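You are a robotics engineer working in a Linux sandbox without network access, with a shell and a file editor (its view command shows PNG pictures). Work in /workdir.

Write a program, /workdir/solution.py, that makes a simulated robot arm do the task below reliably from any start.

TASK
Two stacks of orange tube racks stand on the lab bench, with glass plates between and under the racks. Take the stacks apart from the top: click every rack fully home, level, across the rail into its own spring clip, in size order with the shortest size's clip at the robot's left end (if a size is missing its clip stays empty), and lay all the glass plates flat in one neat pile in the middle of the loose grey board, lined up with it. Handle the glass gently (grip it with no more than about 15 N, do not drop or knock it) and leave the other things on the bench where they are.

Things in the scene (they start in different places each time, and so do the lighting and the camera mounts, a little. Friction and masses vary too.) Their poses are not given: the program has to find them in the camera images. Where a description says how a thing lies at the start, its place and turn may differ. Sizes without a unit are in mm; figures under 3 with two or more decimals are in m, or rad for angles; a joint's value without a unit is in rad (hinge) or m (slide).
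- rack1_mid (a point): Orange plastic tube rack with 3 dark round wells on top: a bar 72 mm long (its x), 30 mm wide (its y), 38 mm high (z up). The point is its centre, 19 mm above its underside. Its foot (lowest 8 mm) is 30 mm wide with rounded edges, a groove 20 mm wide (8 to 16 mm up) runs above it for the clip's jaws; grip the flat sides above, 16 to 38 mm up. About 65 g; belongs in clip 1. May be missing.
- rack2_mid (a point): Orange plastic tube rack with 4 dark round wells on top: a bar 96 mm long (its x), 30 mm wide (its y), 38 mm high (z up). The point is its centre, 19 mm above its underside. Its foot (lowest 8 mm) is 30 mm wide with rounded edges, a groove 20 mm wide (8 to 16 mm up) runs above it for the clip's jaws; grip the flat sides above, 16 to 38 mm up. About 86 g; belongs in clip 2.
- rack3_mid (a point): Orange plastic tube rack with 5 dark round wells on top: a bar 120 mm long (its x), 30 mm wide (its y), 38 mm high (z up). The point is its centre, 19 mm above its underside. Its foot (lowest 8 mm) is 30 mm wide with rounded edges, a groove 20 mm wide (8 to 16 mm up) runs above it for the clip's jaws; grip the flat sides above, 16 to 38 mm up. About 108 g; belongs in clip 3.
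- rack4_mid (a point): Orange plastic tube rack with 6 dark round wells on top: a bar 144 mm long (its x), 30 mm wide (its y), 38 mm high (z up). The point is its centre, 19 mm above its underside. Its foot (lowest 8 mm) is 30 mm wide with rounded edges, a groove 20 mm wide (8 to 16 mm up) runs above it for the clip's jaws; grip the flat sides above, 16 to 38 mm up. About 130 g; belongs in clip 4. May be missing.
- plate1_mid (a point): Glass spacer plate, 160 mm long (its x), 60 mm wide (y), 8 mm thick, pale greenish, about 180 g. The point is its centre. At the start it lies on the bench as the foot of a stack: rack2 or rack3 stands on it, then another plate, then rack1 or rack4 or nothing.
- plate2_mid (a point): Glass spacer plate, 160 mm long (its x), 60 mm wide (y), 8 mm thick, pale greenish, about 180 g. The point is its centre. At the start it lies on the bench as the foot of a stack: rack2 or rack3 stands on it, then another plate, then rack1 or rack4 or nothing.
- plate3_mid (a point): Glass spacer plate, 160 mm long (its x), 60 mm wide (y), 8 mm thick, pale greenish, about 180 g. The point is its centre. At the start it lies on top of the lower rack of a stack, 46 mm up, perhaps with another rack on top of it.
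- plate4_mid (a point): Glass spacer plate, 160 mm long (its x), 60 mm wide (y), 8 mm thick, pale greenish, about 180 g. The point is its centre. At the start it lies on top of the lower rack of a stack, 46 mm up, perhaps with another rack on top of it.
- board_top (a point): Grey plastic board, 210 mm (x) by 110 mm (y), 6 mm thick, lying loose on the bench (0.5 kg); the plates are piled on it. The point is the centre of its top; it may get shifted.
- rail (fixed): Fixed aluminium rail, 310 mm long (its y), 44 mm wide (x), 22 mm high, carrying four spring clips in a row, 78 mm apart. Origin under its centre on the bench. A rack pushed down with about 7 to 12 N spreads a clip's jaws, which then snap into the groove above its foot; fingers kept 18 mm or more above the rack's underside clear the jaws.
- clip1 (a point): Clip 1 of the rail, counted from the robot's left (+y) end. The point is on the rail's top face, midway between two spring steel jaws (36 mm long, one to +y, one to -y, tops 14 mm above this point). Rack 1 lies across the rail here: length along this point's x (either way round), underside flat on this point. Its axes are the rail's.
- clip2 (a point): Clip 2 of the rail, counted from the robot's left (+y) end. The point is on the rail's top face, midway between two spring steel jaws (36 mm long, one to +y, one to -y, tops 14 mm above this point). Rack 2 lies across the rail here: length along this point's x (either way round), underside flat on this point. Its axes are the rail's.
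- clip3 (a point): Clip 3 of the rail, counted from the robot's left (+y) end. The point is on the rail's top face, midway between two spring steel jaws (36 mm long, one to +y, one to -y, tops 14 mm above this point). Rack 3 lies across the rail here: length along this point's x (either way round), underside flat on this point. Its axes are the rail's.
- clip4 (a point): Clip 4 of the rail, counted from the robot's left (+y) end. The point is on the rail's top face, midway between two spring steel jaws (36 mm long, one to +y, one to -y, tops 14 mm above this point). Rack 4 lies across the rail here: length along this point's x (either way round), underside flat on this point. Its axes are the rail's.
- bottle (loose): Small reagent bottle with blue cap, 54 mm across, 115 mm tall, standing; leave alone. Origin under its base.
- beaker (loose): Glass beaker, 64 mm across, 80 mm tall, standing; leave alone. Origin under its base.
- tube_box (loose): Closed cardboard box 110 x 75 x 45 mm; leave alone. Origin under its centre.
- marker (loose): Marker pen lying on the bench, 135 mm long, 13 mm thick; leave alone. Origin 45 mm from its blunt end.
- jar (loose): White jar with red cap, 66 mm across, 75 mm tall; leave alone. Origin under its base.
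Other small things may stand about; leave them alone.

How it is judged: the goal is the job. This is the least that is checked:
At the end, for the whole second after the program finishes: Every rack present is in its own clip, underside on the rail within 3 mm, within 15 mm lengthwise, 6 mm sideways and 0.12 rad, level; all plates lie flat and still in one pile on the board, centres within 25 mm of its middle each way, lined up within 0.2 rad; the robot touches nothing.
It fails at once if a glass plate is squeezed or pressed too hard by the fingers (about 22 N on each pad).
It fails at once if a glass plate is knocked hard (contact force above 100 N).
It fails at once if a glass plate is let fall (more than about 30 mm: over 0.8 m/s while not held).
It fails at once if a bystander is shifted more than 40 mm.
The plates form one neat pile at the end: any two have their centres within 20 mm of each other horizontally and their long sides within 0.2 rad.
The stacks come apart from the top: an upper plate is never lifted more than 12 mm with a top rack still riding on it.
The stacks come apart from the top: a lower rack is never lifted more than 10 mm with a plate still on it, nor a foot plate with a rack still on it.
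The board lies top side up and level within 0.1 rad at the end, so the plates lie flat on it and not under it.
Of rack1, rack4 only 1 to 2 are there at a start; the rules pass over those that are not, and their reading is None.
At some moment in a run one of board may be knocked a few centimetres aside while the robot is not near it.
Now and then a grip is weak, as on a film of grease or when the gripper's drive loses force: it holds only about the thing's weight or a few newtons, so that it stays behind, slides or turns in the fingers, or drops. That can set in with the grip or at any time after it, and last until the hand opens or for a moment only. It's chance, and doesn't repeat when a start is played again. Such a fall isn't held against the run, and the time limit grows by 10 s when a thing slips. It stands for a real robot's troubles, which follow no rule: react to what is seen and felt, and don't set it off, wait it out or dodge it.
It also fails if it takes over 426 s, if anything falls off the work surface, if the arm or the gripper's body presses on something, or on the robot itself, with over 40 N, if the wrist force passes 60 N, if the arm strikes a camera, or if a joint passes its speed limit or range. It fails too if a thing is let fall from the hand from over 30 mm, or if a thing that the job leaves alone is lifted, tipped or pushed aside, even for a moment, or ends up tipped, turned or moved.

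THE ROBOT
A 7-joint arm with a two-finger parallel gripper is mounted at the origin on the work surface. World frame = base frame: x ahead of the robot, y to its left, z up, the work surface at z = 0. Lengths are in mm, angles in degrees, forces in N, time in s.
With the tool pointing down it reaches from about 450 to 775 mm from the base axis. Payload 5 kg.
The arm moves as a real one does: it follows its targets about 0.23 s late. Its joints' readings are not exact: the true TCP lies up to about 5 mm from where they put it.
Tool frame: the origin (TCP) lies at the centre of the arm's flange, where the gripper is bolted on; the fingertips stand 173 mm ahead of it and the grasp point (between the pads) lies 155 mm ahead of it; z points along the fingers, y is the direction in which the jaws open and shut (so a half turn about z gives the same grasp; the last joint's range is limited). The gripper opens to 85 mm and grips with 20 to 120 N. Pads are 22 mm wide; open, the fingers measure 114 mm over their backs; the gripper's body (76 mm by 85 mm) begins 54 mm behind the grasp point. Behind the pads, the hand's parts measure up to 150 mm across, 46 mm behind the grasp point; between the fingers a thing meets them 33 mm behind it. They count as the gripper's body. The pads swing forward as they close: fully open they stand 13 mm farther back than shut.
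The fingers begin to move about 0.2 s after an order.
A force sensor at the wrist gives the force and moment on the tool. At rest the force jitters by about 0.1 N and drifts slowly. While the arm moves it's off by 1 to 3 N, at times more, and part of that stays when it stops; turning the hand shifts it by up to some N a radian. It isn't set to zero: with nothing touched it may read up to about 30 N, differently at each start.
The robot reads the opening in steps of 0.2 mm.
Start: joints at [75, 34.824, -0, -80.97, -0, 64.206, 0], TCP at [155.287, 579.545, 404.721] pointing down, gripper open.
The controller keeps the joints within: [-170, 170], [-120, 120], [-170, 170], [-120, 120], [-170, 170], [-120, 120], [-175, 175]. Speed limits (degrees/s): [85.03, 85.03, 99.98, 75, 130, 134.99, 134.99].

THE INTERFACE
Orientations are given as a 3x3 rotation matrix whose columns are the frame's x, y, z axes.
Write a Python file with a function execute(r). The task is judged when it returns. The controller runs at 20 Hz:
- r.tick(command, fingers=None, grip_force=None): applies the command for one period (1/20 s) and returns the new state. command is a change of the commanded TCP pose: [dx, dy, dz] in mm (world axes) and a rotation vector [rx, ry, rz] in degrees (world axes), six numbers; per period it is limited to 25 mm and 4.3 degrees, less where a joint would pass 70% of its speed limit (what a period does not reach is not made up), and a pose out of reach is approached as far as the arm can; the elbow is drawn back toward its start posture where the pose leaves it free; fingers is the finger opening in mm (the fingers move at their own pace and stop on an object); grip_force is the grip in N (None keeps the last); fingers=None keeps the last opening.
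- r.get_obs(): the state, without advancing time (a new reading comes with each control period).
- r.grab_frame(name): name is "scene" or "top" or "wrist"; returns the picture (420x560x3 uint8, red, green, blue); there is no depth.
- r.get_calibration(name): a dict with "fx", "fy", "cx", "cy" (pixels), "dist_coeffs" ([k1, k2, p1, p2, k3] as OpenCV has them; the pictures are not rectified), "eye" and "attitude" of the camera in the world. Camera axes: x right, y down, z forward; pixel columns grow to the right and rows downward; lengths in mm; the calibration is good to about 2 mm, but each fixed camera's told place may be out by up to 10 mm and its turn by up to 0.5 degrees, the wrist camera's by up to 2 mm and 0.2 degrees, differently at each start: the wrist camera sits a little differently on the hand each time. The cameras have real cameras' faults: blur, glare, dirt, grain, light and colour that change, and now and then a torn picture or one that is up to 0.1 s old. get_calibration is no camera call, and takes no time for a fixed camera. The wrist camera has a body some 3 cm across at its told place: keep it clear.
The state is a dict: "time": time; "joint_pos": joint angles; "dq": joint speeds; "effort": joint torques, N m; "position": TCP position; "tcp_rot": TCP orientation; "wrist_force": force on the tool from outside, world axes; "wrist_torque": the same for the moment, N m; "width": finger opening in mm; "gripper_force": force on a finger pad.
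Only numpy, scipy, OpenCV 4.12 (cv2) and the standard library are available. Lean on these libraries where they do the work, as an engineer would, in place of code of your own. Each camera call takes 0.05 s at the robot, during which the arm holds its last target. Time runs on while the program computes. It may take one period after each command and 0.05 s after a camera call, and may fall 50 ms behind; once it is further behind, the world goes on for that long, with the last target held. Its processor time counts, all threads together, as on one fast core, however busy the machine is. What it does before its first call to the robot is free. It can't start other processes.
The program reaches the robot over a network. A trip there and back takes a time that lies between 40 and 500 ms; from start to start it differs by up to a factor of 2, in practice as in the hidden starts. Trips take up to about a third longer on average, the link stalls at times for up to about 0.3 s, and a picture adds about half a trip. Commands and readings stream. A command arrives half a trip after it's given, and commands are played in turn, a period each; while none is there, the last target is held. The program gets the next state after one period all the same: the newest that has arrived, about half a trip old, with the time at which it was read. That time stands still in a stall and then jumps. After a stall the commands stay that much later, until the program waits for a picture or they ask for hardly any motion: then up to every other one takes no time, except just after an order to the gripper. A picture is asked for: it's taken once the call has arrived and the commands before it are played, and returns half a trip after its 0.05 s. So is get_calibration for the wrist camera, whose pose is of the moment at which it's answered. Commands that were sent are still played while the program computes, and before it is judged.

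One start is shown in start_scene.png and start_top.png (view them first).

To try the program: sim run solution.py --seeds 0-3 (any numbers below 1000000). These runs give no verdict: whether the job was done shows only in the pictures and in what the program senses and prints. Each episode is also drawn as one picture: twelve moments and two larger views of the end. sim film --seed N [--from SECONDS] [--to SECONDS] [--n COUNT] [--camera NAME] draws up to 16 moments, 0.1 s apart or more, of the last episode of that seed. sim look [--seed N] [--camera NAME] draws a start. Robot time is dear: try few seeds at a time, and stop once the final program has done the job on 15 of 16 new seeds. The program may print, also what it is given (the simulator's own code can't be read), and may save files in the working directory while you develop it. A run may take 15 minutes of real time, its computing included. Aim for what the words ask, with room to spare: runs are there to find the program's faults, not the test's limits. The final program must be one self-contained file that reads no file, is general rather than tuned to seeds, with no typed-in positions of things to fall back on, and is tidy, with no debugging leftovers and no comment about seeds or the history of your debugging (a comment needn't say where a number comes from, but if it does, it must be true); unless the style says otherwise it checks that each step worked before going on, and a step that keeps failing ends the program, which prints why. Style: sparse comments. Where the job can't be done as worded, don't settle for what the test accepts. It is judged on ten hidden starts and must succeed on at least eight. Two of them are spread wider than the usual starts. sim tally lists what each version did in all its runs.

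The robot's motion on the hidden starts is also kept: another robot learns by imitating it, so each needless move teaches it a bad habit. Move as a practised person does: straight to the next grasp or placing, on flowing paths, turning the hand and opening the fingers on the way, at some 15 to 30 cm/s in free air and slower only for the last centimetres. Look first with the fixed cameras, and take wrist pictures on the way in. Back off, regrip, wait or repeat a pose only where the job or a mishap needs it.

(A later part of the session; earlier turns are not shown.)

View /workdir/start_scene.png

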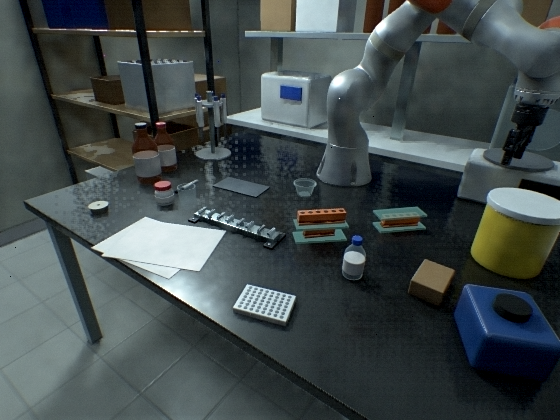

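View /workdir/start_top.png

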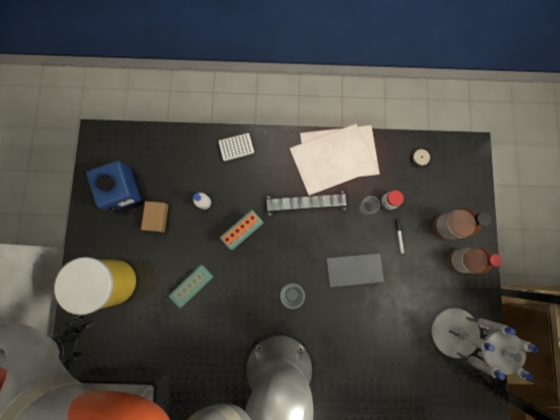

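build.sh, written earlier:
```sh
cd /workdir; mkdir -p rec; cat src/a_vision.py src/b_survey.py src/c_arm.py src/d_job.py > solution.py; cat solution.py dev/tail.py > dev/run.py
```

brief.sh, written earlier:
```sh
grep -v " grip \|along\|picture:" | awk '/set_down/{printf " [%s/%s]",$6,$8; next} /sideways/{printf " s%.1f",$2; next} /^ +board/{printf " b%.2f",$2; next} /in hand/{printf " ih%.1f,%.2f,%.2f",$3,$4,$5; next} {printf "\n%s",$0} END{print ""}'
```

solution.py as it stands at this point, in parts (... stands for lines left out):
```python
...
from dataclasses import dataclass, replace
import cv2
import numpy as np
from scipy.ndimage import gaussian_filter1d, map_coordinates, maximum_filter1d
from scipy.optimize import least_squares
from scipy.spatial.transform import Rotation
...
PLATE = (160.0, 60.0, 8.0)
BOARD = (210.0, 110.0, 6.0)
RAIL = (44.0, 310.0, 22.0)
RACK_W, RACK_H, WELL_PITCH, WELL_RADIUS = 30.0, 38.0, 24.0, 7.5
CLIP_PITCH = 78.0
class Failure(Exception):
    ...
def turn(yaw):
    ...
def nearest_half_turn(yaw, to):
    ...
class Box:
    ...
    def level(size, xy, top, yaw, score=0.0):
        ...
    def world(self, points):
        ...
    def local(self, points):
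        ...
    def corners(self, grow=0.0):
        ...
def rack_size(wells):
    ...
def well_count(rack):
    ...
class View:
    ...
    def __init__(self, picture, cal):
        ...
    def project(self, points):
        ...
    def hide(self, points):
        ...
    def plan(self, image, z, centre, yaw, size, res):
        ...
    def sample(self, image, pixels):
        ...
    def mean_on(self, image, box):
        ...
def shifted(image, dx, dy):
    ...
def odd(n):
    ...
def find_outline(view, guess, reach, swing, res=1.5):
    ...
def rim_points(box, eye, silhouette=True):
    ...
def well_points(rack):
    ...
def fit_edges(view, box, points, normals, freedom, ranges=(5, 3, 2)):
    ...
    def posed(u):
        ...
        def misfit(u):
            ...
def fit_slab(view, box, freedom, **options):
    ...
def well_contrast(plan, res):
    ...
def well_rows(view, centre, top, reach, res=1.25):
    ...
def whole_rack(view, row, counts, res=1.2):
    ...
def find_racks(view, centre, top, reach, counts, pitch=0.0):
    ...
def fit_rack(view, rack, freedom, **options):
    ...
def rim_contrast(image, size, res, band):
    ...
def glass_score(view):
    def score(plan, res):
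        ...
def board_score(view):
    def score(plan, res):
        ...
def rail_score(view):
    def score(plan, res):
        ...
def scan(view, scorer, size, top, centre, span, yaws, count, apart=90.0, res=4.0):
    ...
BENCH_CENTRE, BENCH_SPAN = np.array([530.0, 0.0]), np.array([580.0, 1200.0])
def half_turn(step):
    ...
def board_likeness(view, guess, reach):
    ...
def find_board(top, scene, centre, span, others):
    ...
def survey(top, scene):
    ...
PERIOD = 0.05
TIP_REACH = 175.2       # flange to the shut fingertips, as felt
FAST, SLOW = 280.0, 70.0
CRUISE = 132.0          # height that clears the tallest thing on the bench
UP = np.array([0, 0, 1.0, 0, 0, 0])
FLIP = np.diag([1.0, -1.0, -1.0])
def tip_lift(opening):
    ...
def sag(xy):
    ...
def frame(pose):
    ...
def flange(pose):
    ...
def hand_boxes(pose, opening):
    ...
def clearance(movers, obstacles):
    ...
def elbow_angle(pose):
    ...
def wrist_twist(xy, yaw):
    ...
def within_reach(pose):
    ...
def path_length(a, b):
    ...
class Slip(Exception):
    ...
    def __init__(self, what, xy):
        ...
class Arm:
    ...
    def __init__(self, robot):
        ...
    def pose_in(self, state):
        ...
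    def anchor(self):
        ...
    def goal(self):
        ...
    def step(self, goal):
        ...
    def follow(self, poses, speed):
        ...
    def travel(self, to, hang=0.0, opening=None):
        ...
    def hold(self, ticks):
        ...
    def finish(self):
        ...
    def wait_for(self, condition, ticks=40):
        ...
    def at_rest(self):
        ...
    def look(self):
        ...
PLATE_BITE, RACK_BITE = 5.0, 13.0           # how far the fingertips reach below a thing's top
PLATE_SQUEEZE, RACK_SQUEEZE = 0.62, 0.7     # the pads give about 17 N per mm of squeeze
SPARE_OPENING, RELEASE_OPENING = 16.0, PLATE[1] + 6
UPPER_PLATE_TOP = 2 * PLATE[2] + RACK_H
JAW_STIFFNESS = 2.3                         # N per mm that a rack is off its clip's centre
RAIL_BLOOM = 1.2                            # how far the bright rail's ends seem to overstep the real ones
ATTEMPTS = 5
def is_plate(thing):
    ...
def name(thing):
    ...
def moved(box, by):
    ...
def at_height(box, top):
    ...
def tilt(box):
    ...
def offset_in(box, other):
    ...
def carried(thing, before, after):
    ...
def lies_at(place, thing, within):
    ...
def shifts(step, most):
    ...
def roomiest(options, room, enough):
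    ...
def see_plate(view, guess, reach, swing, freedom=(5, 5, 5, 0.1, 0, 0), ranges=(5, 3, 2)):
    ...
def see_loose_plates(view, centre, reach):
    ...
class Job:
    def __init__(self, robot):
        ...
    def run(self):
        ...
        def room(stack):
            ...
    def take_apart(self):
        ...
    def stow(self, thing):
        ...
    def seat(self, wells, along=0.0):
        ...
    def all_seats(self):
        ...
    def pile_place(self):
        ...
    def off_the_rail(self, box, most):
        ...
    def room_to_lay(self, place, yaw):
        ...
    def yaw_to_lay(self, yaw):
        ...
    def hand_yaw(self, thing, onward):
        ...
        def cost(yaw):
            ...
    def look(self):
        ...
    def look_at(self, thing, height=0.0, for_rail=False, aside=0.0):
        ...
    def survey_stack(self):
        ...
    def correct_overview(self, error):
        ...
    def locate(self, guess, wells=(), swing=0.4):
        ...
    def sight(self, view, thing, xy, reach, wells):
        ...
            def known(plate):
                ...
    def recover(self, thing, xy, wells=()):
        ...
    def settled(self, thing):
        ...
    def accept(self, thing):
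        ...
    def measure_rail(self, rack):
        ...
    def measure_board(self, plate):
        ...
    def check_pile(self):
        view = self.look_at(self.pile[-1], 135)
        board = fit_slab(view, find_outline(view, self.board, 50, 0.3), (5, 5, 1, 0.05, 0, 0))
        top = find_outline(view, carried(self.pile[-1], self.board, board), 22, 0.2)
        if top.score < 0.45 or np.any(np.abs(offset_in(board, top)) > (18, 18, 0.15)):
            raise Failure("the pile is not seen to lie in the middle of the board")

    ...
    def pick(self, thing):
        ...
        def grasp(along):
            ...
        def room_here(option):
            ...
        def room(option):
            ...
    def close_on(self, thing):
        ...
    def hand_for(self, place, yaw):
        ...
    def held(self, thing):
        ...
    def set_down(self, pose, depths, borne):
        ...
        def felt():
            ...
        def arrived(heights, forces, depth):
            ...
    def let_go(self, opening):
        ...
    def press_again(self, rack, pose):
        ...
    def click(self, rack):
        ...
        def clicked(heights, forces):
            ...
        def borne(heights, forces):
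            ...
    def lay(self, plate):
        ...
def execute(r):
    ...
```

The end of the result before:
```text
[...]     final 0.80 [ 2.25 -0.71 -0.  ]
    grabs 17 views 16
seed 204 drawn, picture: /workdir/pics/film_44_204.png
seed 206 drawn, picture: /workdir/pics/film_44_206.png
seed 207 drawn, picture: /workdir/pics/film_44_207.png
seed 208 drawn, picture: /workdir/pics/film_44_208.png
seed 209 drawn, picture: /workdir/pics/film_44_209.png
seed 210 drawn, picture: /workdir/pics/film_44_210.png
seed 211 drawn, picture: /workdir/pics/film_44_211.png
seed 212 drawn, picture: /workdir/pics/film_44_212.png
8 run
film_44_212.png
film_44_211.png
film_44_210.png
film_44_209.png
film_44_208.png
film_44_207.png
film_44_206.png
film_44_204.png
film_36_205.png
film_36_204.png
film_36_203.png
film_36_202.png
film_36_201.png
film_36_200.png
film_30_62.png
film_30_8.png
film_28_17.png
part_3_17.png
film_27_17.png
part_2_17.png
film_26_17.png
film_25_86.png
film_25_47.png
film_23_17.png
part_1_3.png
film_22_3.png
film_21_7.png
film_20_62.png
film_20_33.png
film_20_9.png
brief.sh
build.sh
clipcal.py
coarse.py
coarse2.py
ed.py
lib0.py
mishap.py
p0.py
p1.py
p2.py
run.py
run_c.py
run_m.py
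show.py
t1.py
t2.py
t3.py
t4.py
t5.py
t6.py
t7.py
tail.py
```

```bash
cd /workdir && sim run solution.py --seeds 213-216 2>&1 | tail -30; sim tally | tail -2
```

View /workdir/pics/film_44_212.png

```text
seed 213: ran (97.35 s, 1.49 s of it while the program computed)
  peaks (forces smoothed over 0.04 s; joint_speed as a share of its limit): {'wrist_N': 23.14, 'joint_speed': 0.53}
seed 214: ran (87.18 s, 1.5 s of it while the program computed)
  peaks (forces smoothed over 0.04 s; joint_speed as a share of its limit): {'wrist_N': 14.68, 'joint_speed': 0.49}
  printed:
    Stopped: the pile is not seen to lie in the middle of the board.
seed 215: ran (93.46 s, 1.64 s of it while the program computed)
  peaks (forces smoothed over 0.04 s; joint_speed as a share of its limit): {'wrist_N': 29.12, 'joint_speed': 0.49}
seed 216: ran (91.49 s, 1.76 s of it while the program computed)
  peaks (forces smoothed over 0.04 s; joint_speed as a share of its limit): {'wrist_N': 26.47, 'joint_speed': 0.42}
seed 213 drawn, picture: /workdir/pics/film_48_213.png
seed 214 drawn, picture: /workdir/pics/film_48_214.png
seed 215 drawn, picture: /workdir/pics/film_48_215.png
seed 216 drawn, picture: /workdir/pics/film_48_216.png
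4 run
version 19, dev/run.py: 8 runs, on seeds 204,206-212; peak wrist force 30 N, highest fall 0 mm, largest shift of a thing to be left alone 0 mm
version 20, solution.py as it stands: 4 runs, on seeds 213-216; peak wrist force 29 N, highest fall 0 mm, largest shift of a thing to be left alone 0 mm
```

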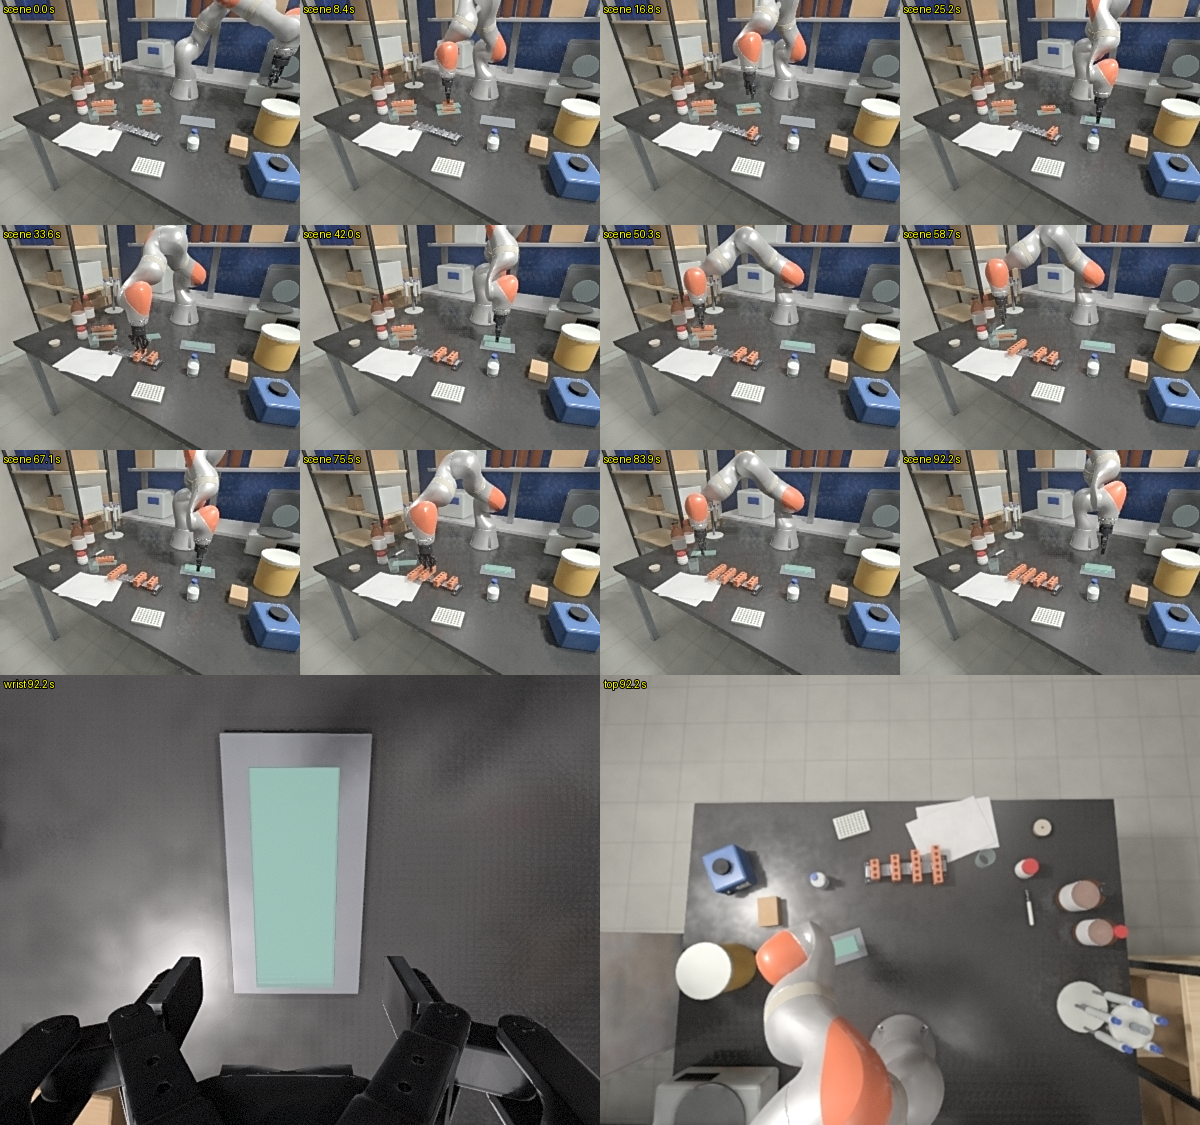

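View /workdir/pics/film_48_214.png

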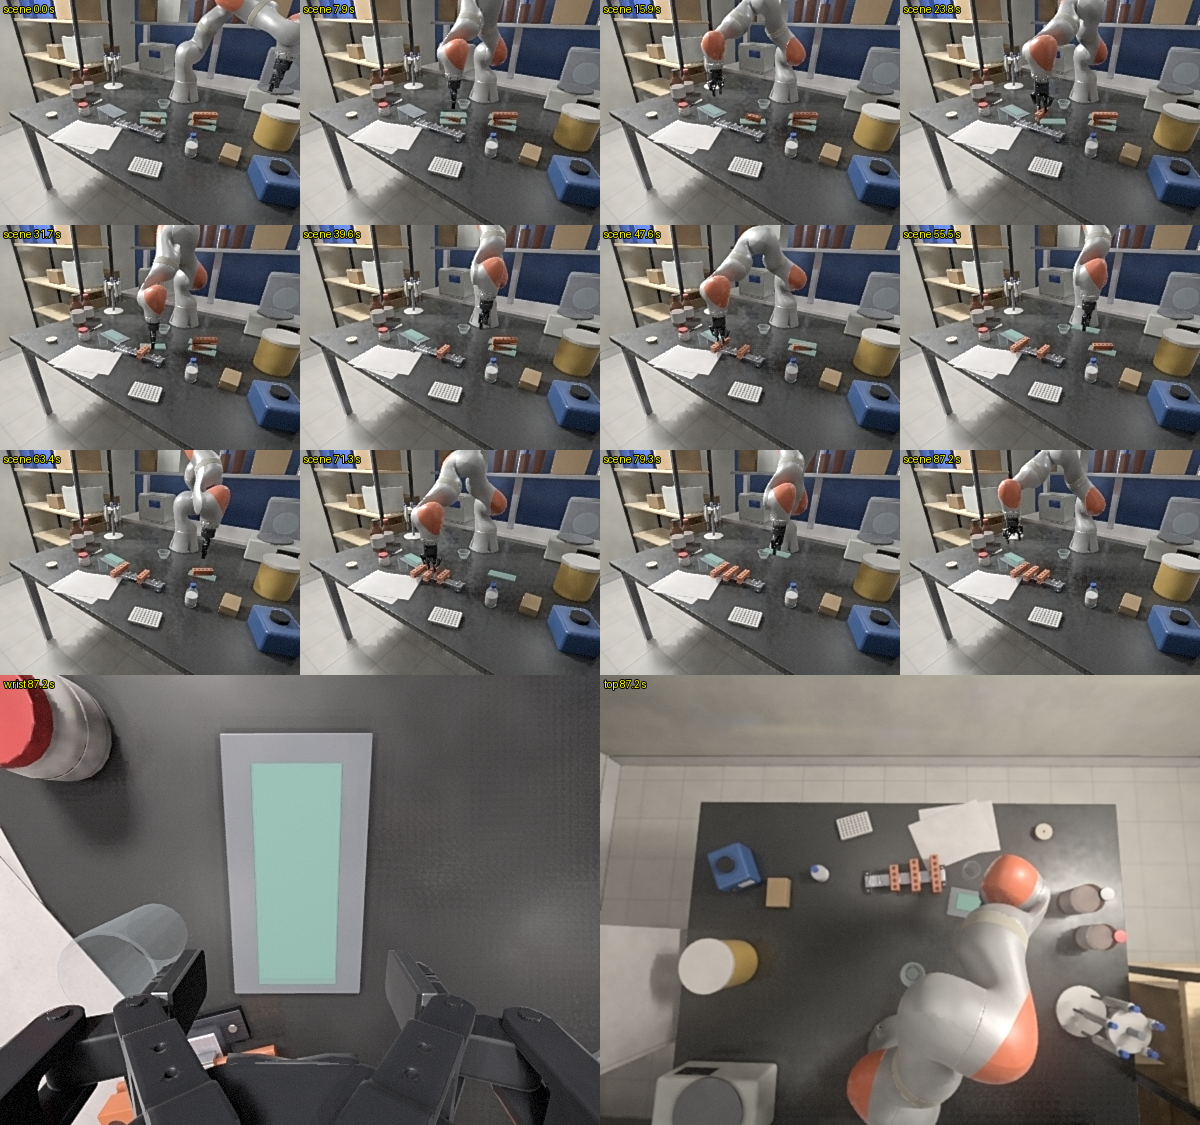

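```bash
cd /workdir && sim run dev/run.py --seeds 214 | tee /tmp/log | sh dev/brief.sh; ls -t rec | head -2; cat dev/show.py; cat dev/tail.py
```

```text

seed 214: ran (86.92 s, 1.34 s of it while the program computed)
  peaks (forces smoothed over 0.04 s; joint_speed as a share of its limit): {'wrist_N': 16.31, 'joint_speed': 0.49}
    rec/d7765f38.pkl b1.00 [0.0/7.1] s4.3 [0.2/7.2] b1.00
    moved [23.36 10.96  0.  ] looks 1 [0.0/8.0] s-3.7 [0.2/6.8] b1.00 [0.0/5.7] s1.2 [0.2/5.9] b1.00 [0.0/8.1]
    final 0.40 [ 8.29 19.33  0.  ]
    Stopped: the pile is not seen to lie in the middle of the board.
    grabs 15 views 15
1 run
d7765f38.pkl
97b20aa0.pkl
import sys,pickle; sys.path.insert(0,'/workdir')
from solution import *
R=pickle.load(open(sys.argv[1],'rb')); V=R['views']
idx=[int(a) for a in sys.argv[2:]] or range(2,len(V)); out=[]
for i in idx:
    d=V[i]; v=View(d['pic'],d['cal']); I=np.ascontiguousarray(np.clip(v.rgb[...,::-1],0,255)).astype(np.uint8)
    m=np.unpackbits(d['clear']).reshape(420,560); cv2.drawContours(I,cv2.findContours(m,cv2.RETR_LIST,cv2.CHAIN_APPROX_SIMPLE)[0],-1,(0,200,200),1)
    for k,(s,p,sc) in enumerate(d['fits']):
        cv2.polylines(I,[np.round(np.clip(v.project(Box(s,p).corners()[:4]),-2000,2000)*16).astype(np.int32)],True,(0,0,255) if sc>.6 else (255,0,255),1,cv2.LINE_AA,4)
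        cv2.putText(I,'%d z%.1f s%.2f'%(s[0],p[2],sc),(8,44+k*18),0,.55,(0,255,0),1,cv2.LINE_AA)
    cv2.putText(I,'%d t=%.1f'%(i,d['t']),(8,24),0,.6,(0,255,255),2); out.append(I)
c=4 if len(out)>9 else 3
while len(out)%c: out.append(out[0]*0)
M=np.vstack([np.hstack(out[i:i+c]) for i in range(0,len(out),c)])
if c==4: M=cv2.resize(M,None,fx=.85,fy=.85,interpolation=cv2.INTER_AREA)
cv2.imwrite('o.png',M)


import pickle, os, zlib, traceback
np.set_printoptions(precision=2, suppress=True, linewidth=170)
_execute = execute
REC = dict(views=[], ticks=[], events=[])
def _save():
    pickle.dump(REC, open(REC['name'], 'wb'))
class _R:
    def __init__(s, r): s.r = r
    def __getattr__(s, n): return getattr(s.r, n)
    def grab_frame(s, n):
        REC['grabs'] = REC.get('grabs', 0) + 1; return s.r.grab_frame(n)
    def tick(s, c, **k):
        o = s.r.tick(c, **k); REC['ticks'].append((REC['arm'].sent.copy() if 'arm' in REC else None, k.get('fingers'), o)); return o
def _wrap(cls, n, show):
    f = getattr(cls, n)
    def g(self, *a, **k):
        t = len(REC['ticks']); t0 = _now()
        try:
            out = f(self, *a, **k)
        finally:
            REC['events'].append((n, t, len(REC['ticks'])))
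        if show: show(self, a, out, t, t0)
        return out
    setattr(cls, n, g)
def _now(): return REC['ticks'][-1][2]['time'] if REC['ticks'] else 0
_vi = View.__init__
def _v(self, p, cal):
    _vi(self, p, cal); REC['views'].append(dict(n=len(REC['ticks']), pic=p, cal=cal, t=_now(), fits=[])); self.rec = REC['views'][-1]; self.rec['clear'] = self.clear
View.__init__ = _v
_fe = fit_edges
def fit_edges(view, box, *a, **k):
    out = _fe(view, box, *a, **k); view.rec['fits'].append((out.size, out.pose, out.score)); return out
_ai = Arm.__init__
def _a(self, r):
    _ai(self, r); _ARM.append(self)
Arm.__init__ = _a
_ARM = []
def _tick(s, c, **k):
    o = s.r.tick(c, **k); REC['ticks'].append((_ARM[0].sent.copy(), k.get('fingers'), o, _ARM[0].pose_in(o))); return o
_R.tick = _tick
_wrap(Job, 'pick', lambda s, a, o, t, t0: print('     along', s.grip) if abs(s.grip[0]) > 1 else None)
def _sd(self, a, out, t, t0):
    T = REC['ticks'][t:]; f0 = T[0][2]['wrist_force']
    h, f = out; j = (h > 2) & (h < 12)
    if self.arm.state['width'] < 40 and j.any(): print('    sideways', np.median(f[j, 1]))
    f = f[:, 2]; m = (h > 5) & (h < 16); d = (h > 1) & (h <= 6)
    print('  %.1f set_down h %.2f cmd %.1f F %.1f pad %.1f jaws %.1f %.1f side %.1f' % (_now(), h[-1], self.arm.goal[2] - a[0][2], f[-1], T[-1][2]['gripper_force'], f[m].max(initial=-9), f[d].min(initial=9), max(abs(x[2]['wrist_force'][1]-f0[1]) for x in T)))
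_wrap(Job, 'set_down', _sd)
_wrap(Job, 'close_on', lambda s, a, o, t, t0: print('%.1f grip %s %s w %.1f pad %.1f dF %s bias %.1f' % (_now(), name(a[0]), a[0].pose, s.arm.state['width'], s.arm.state['gripper_force'], s.arm.state['wrist_force'] - REC['ticks'][t][2]['wrist_force'], s.arm.height_bias)))
_wrap(Job, 'recover', lambda s, a, o, t, t0: print('%.1f recovered' % _now(), o))
TOUCH = False
_ta = Job.take_apart
_spots = []
def _t(self):
    _spots.append(self.stacks[0]); _ta(self)
Job.take_apart = _t
_cp = Job.check_pile
def _c(self):
    _cp(self)
    if not TOUCH: return
    a = self.arm; s = max(_spots, key=lambda s: np.linalg.norm(s.xy)); yaw = nearest_half_turn(s.yaw, np.arctan2(s.xy[1], s.xy[0]))
    a.travel(np.r_[s.xy, 30, yaw, 0, 0], opening=85); a.follow([np.r_[s.xy, -8, yaw, 0, 0]], 70); a.finish(); a.hold(18); f0 = a.state['wrist_force'][2]
    for i in range(90):
        a.opening = 85 - i * .4; a.hold(1)
        if a.state['wrist_force'][2] - f0 > 2: break
    print('TOUCH r %.0f level %.1f bias %.1f' % (np.linalg.norm(s.xy), -8 + tip_lift(a.state['width']), a.height_bias)); a.opening = 85; a.follow([a.goal + 20 * UP], 100); a.finish()
    a.travel(np.r_[self.board.xy, 135, nearest_half_turn(self.board.yaw, yaw), 0, 0]); a.finish()
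Job.check_pile = _c
_mb = Job.measure_board
def _m(self, p):
    b = self.board; n = len(REC['views']); _mb(self, p); print('   board', REC['views'][-1]['fits'][-1][2])
    if np.linalg.norm(b.xy - self.board.xy) > 14 or len(REC['views']) > n + 1: print('moved', offset_in(b, self.board), 'looks', len(REC['views']) - n)
Job.measure_board = _m
_fo = find_outline
def find_outline(view, *a, **k):
    o = _fo(view, *a, **k); REC['outline'] = o; return o
_cp2 = Job.check_pile
def _c2(self):
    try: _cp2(self)
    finally: print('final %.2f' % REC['outline'].score, offset_in(self.board, REC['outline']))
Job.check_pile = _c2
def execute(r):
    REC['name'] = 'rec/%08x.pkl' % zlib.crc32(np.asarray(r.get_calibration('top')['eye']).tobytes()); print(REC['name'])
    try:
        _execute(_R(r))
    finally:
        for v in REC['views']: v['clear'] = np.packbits(v['clear'] > 0)
        _save(); print('grabs', REC['grabs'], 'views', len(REC['views']))
```

```bash
cd /workdir && python dev/show.py rec/d7765f38.pkl 12 13 14
```

View /workdir/o.png

```text
Traceback (most recent call last):
  File "/workdir/dev/show.py", line 3, in <module>
    R=pickle.load(open(sys.argv[1],'rb')); V=R['views']
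ModuleNotFoundError: No module named 'program'
```

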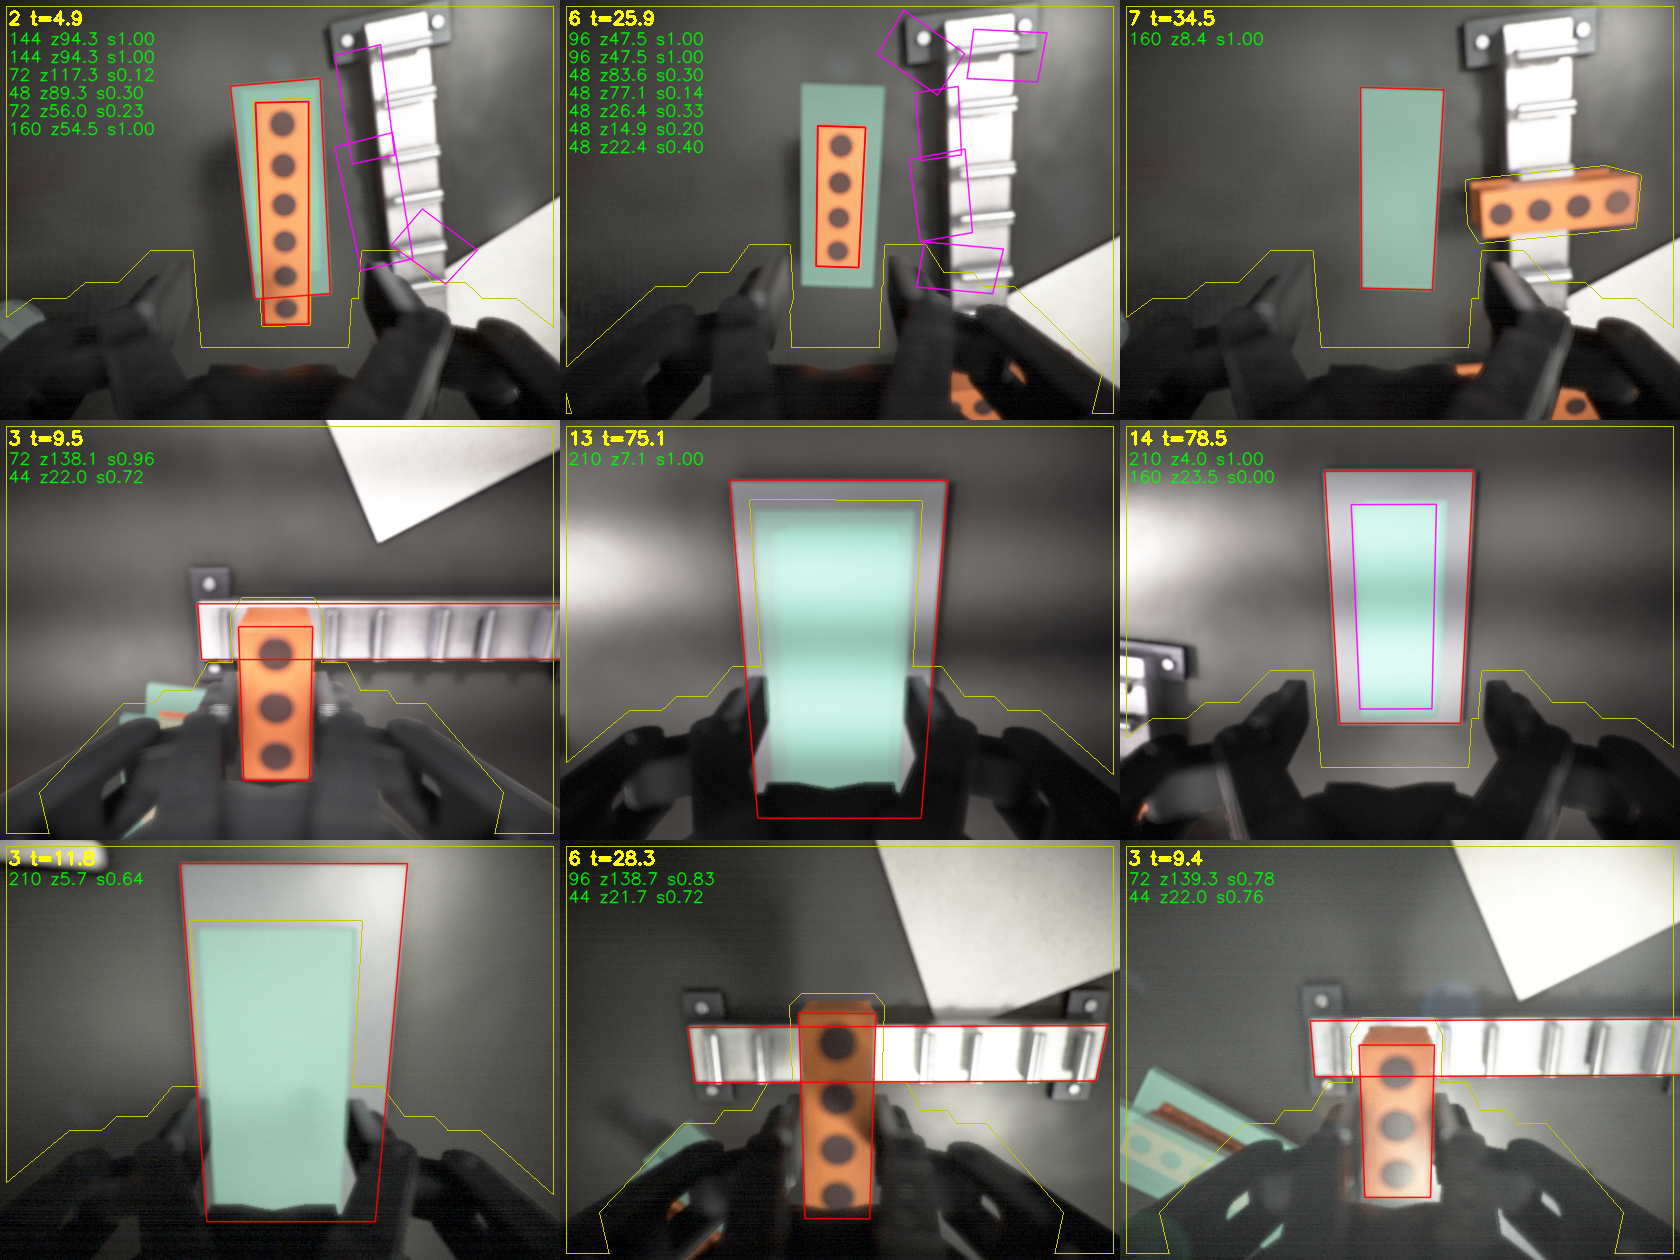

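```bash
cd /workdir && sed -i "s/^from solution import \*/from solution import *\nimport solution; sys.modules['program']=solution/" dev/show.py && python dev/show.py rec/d7765f38.pkl 12 13 14
```

View /workdir/o.png

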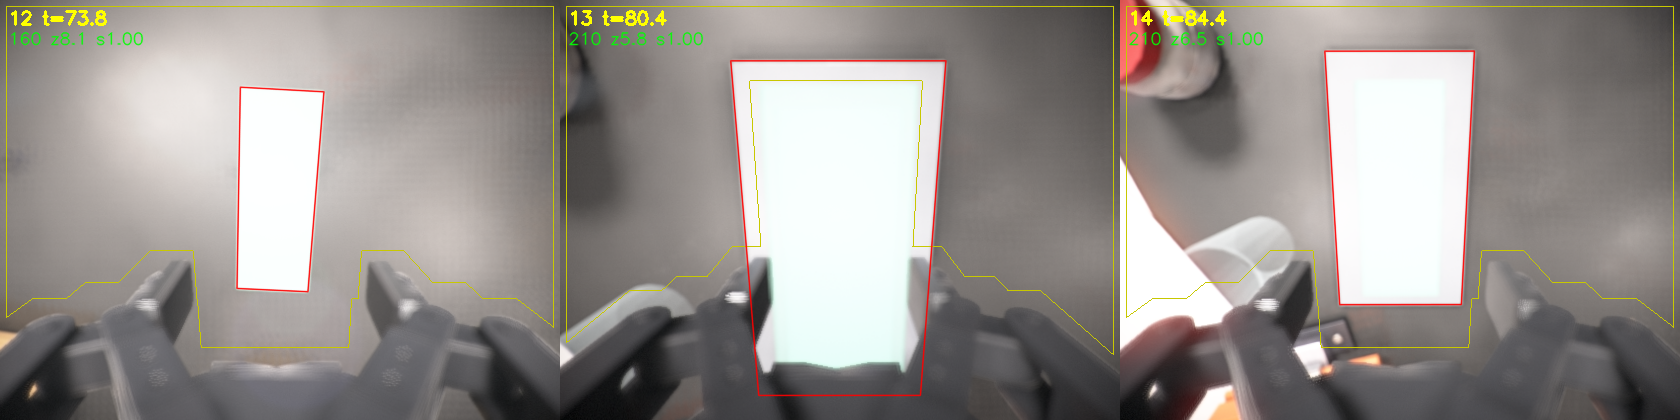

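```bash
cd /workdir && cat > dev/t8.py <<'E'
import sys,pickle,glob,os; sys.path.insert(0,'/workdir')
from solution import *
import solution; sys.modules['program']=solution
for f in sorted(glob.glob('rec/*.pkl'),key=os.path.getmtime)[-24:]:
    R=pickle.load(open(f,'rb')); d=R['views'][-1]
    if not d['fits'] or d['fits'][0][0]!=BOARD: print(f,'-'); continue
    v=View(d['pic'],d['cal']); b=Box(*d['fits'][0]); out=[]
    for sh in ((0,0),(0,28),(30,0)):
        tint=v.plan(v.log[...,1]-v.log[...,0],38,b.world([*sh,0])[:2],b.yaw,(220,120),2.0)[0]
        r=rim_contrast(tint,PLATE,2.0,8).min(0); cy,cx=np.array(r.shape)//2
        out.append(r[cy-8:cy+9,cx-8:cx+9].max())
    print(f,len(R['views']),np.round(out,3))
E
python dev/t8.py
```

```bash
cd /workdir && python - <<'E'
import cv2,numpy as np
ims=[cv2.imread(f'pics/film_{a}_{s}.png')[675:] for a,s in [(44,204),(44,206),(44,207),(44,208),(44,209),(44,210),(44,211),(48,213),(48,215),(48,216)]]
ims=[cv2.resize(i,None,fx=.75,fy=.75,interpolation=cv2.INTER_AREA) for i in ims]
cv2.imwrite('o2.png',np.vstack([np.hstack(ims[i:i+2]) for i in range(0,10,2)]))
E
```

View /workdir/o2.png

```text
rec/faef153b.pkl 19 [ 0.15  -0.001 -0.001]
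rec/71dda8d9.pkl 15 [ 0.174 -0.001  0.001]
rec/a47b58aa.pkl 16 [0.11  0.004 0.002]
rec/d9c2e2e7.pkl -
rec/0ea46c9c.pkl -
rec/df90ce46.pkl 15 [ 0.178  0.007 -0.003]
rec/c11d09cc.pkl 16 [ 0.164  0.164 -0.005]
rec/dc3ec18d.pkl 24 [ 0.113 -0.    -0.002]
rec/f9d6c5a6.pkl -
rec/3312952a.pkl -
rec/0c7b2b88.pkl 16 [ 0.017  0.002 -0.006]
rec/422b3dd7.pkl 15 [ 0.117  0.    -0.007]
rec/64f8cbad.pkl 16 [0.115 0.002 0.009]
rec/829fede2.pkl 16 [ 0.14  -0.001 -0.001]
rec/6092100c.pkl 15 [0.157 0.006 0.001]
rec/1421da95.pkl 15 [ 0.135  0.004 -0.003]
rec/20ddf2f8.pkl 15 [ 0.173 -0.    -0.004]
rec/211799d8.pkl 17 [ 0.174  0.002 -0.003]
rec/527d7a6a.pkl 16 [ 0.148 -0.    -0.001]
rec/87c1812f.pkl 15 [ 0.132  0.    -0.005]
rec/a14fa8e8.pkl 16 [0.195 0.002 0.009]
rec/d4c0dbef.pkl 16 [0.149 0.004 0.002]
rec/97b20aa0.pkl 16 [ 0.18   0.005 -0.002]
rec/d7765f38.pkl 15 [0.021 0.001 0.   ]
```

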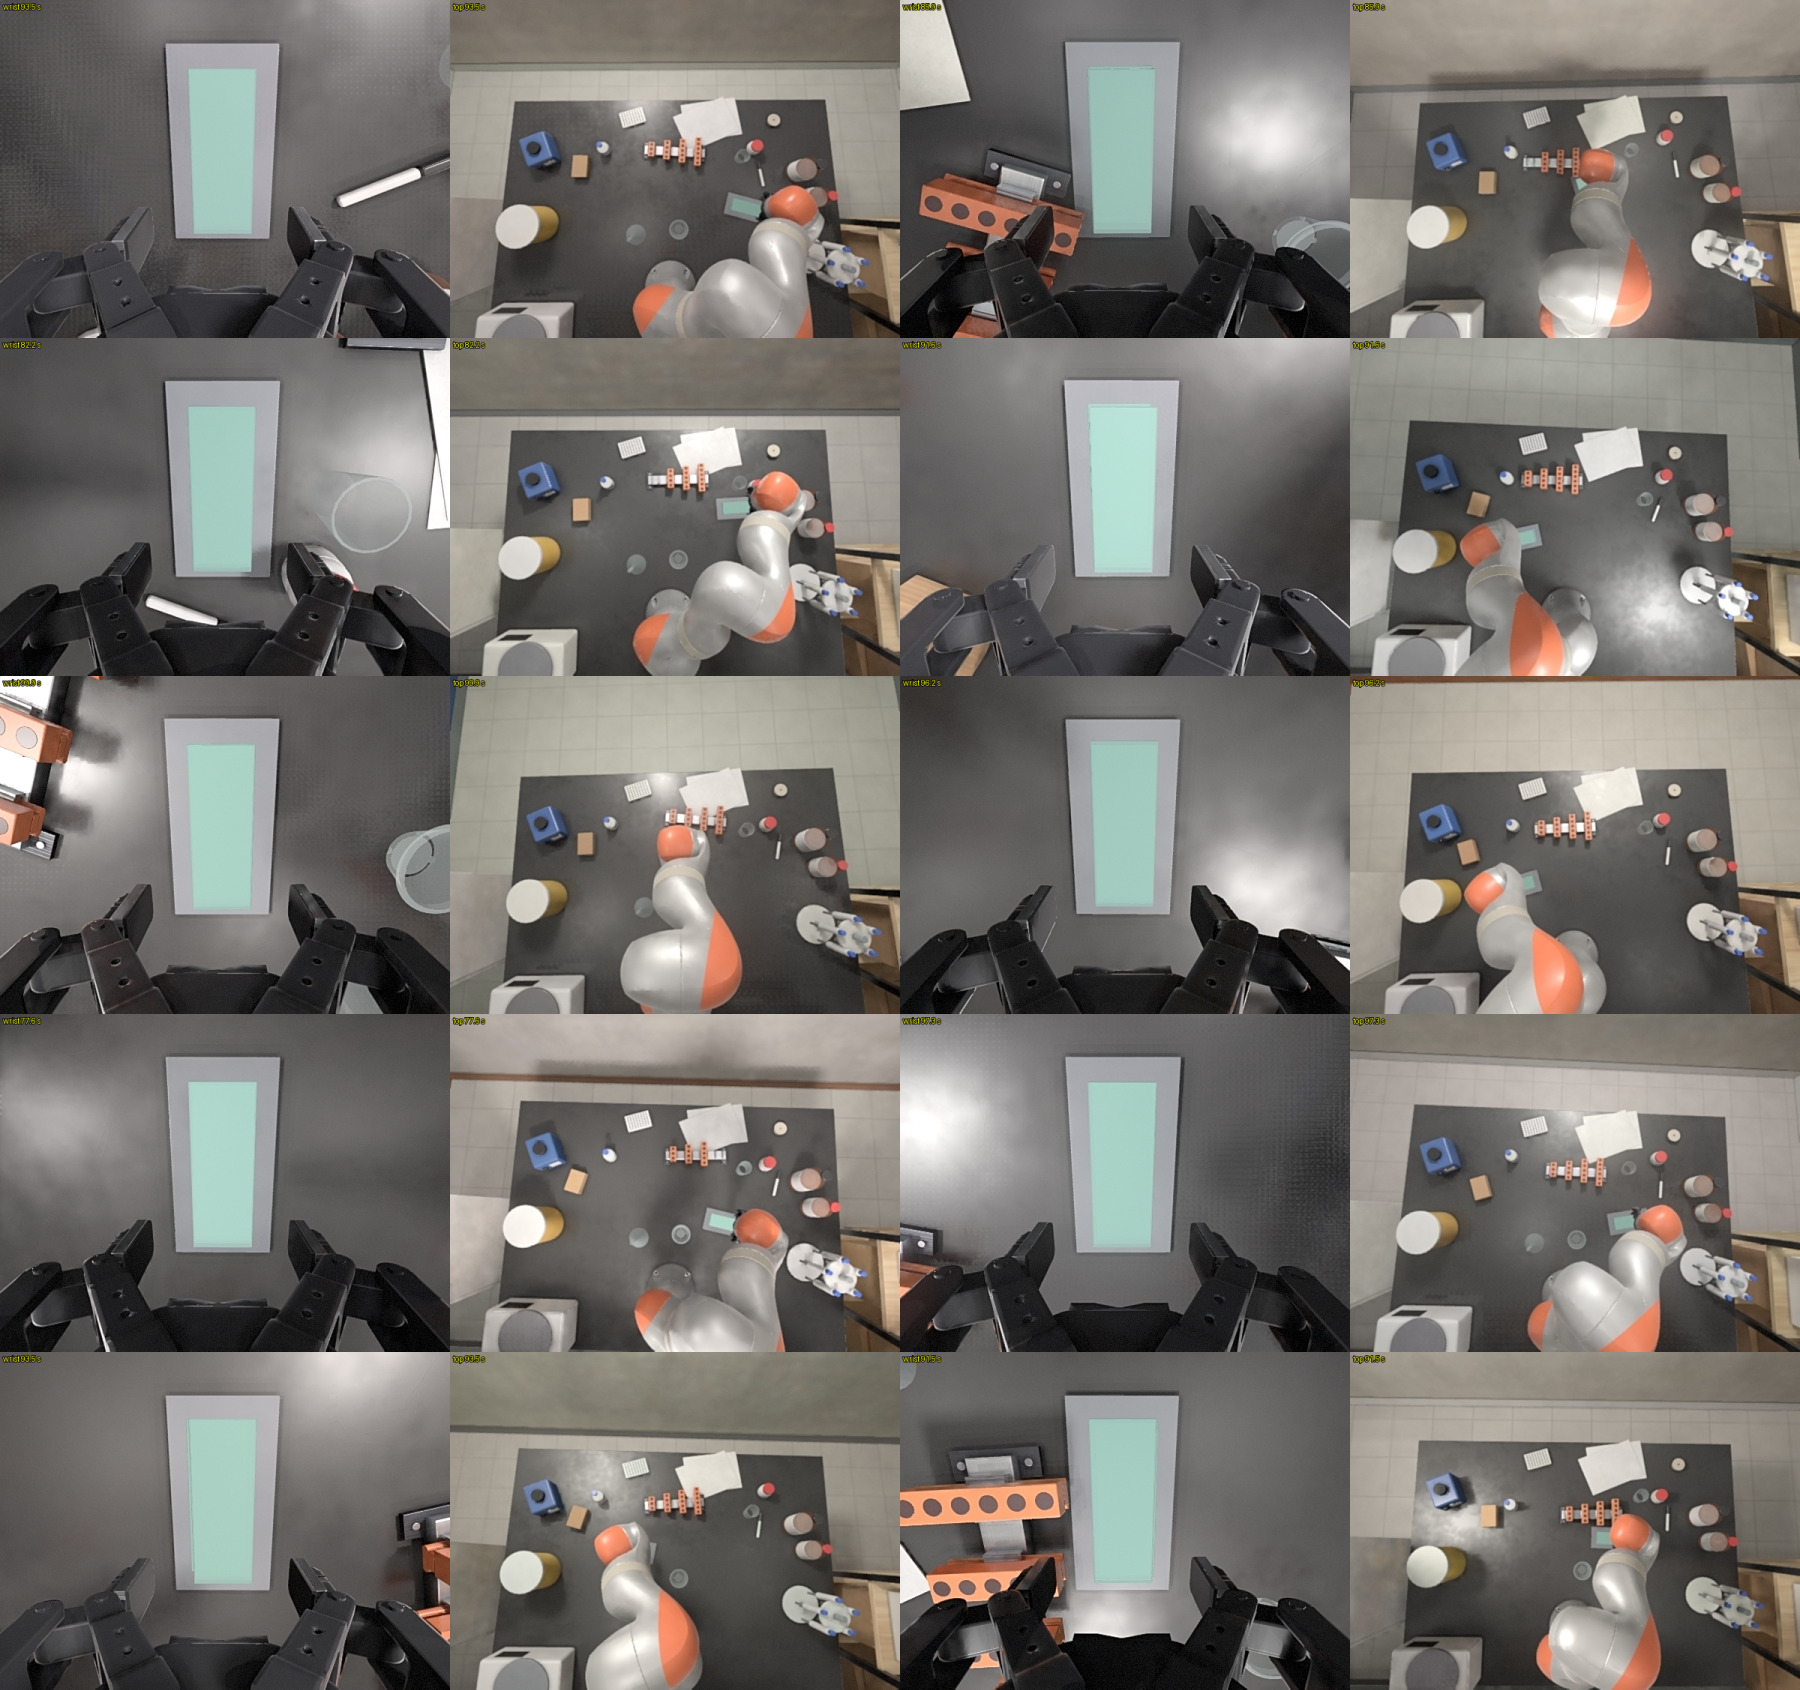

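```bash
cd /workdir && python - <<'E'
exec(open('dev/ed.py').read())
sub(D,"""        top = find_outline(view, carried(self.pile[-1], self.board, board), 22, 0.2)
        if top.score < 0.45 or np.any(np.abs(offset_in(board, top)) > (18, 18, 0.15)):
""","""        tint, _ = view.plan(view.log[..., 1] - view.log[..., 0], self.pile[-1].top, board.xy, board.yaw, (220, 120), 2.0)
        greener_inside = rim_contrast(tint, PLATE, 2.0, 8).min(0)
        if cv2.getRectSubPix(greener_inside, (17, 17), (tint.shape[1] // 2, tint.shape[0] // 2)).max() < 0.012:
""")
s=open('dev/tail.py').read()
s=s.replace("Job.check_pile = _c2\n","")
open('dev/tail.py','w').write(s)
E
sh dev/build.sh; sim run dev/run.py --seeds 9 | tee /tmp/log | sh dev/brief.sh; sim tally | tail -2
```

View /workdir/pics/film_20_9.png

```text

seed 9: ran (91.73 s, 1.47 s of it while the program computed)
  peaks (forces smoothed over 0.04 s; joint_speed as a share of its limit): {'wrist_N': 26.45, 'joint_speed': 0.44}
    rec/a47b58aa.pkl s1.6 [0.2/5.8] b0.98 [0.0/7.3] s-1.5 [0.2/6.1] b0.86
    moved [-22.05  11.6    0.  ] looks 1 [0.0/5.2] s-1.7 [-0.6/5.1] b1.00 [0.0/3.2] s1.0 [-0.6/7.6] b1.00 [0.0/4.9]
    grabs 17 views 16
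1 run
version 22, dev/run.py: 1 runs, on seeds 9; peak wrist force 26 N, highest fall 0 mm, largest shift of a thing to be left alone 0 mm
The program as it stands hasn't run.
```

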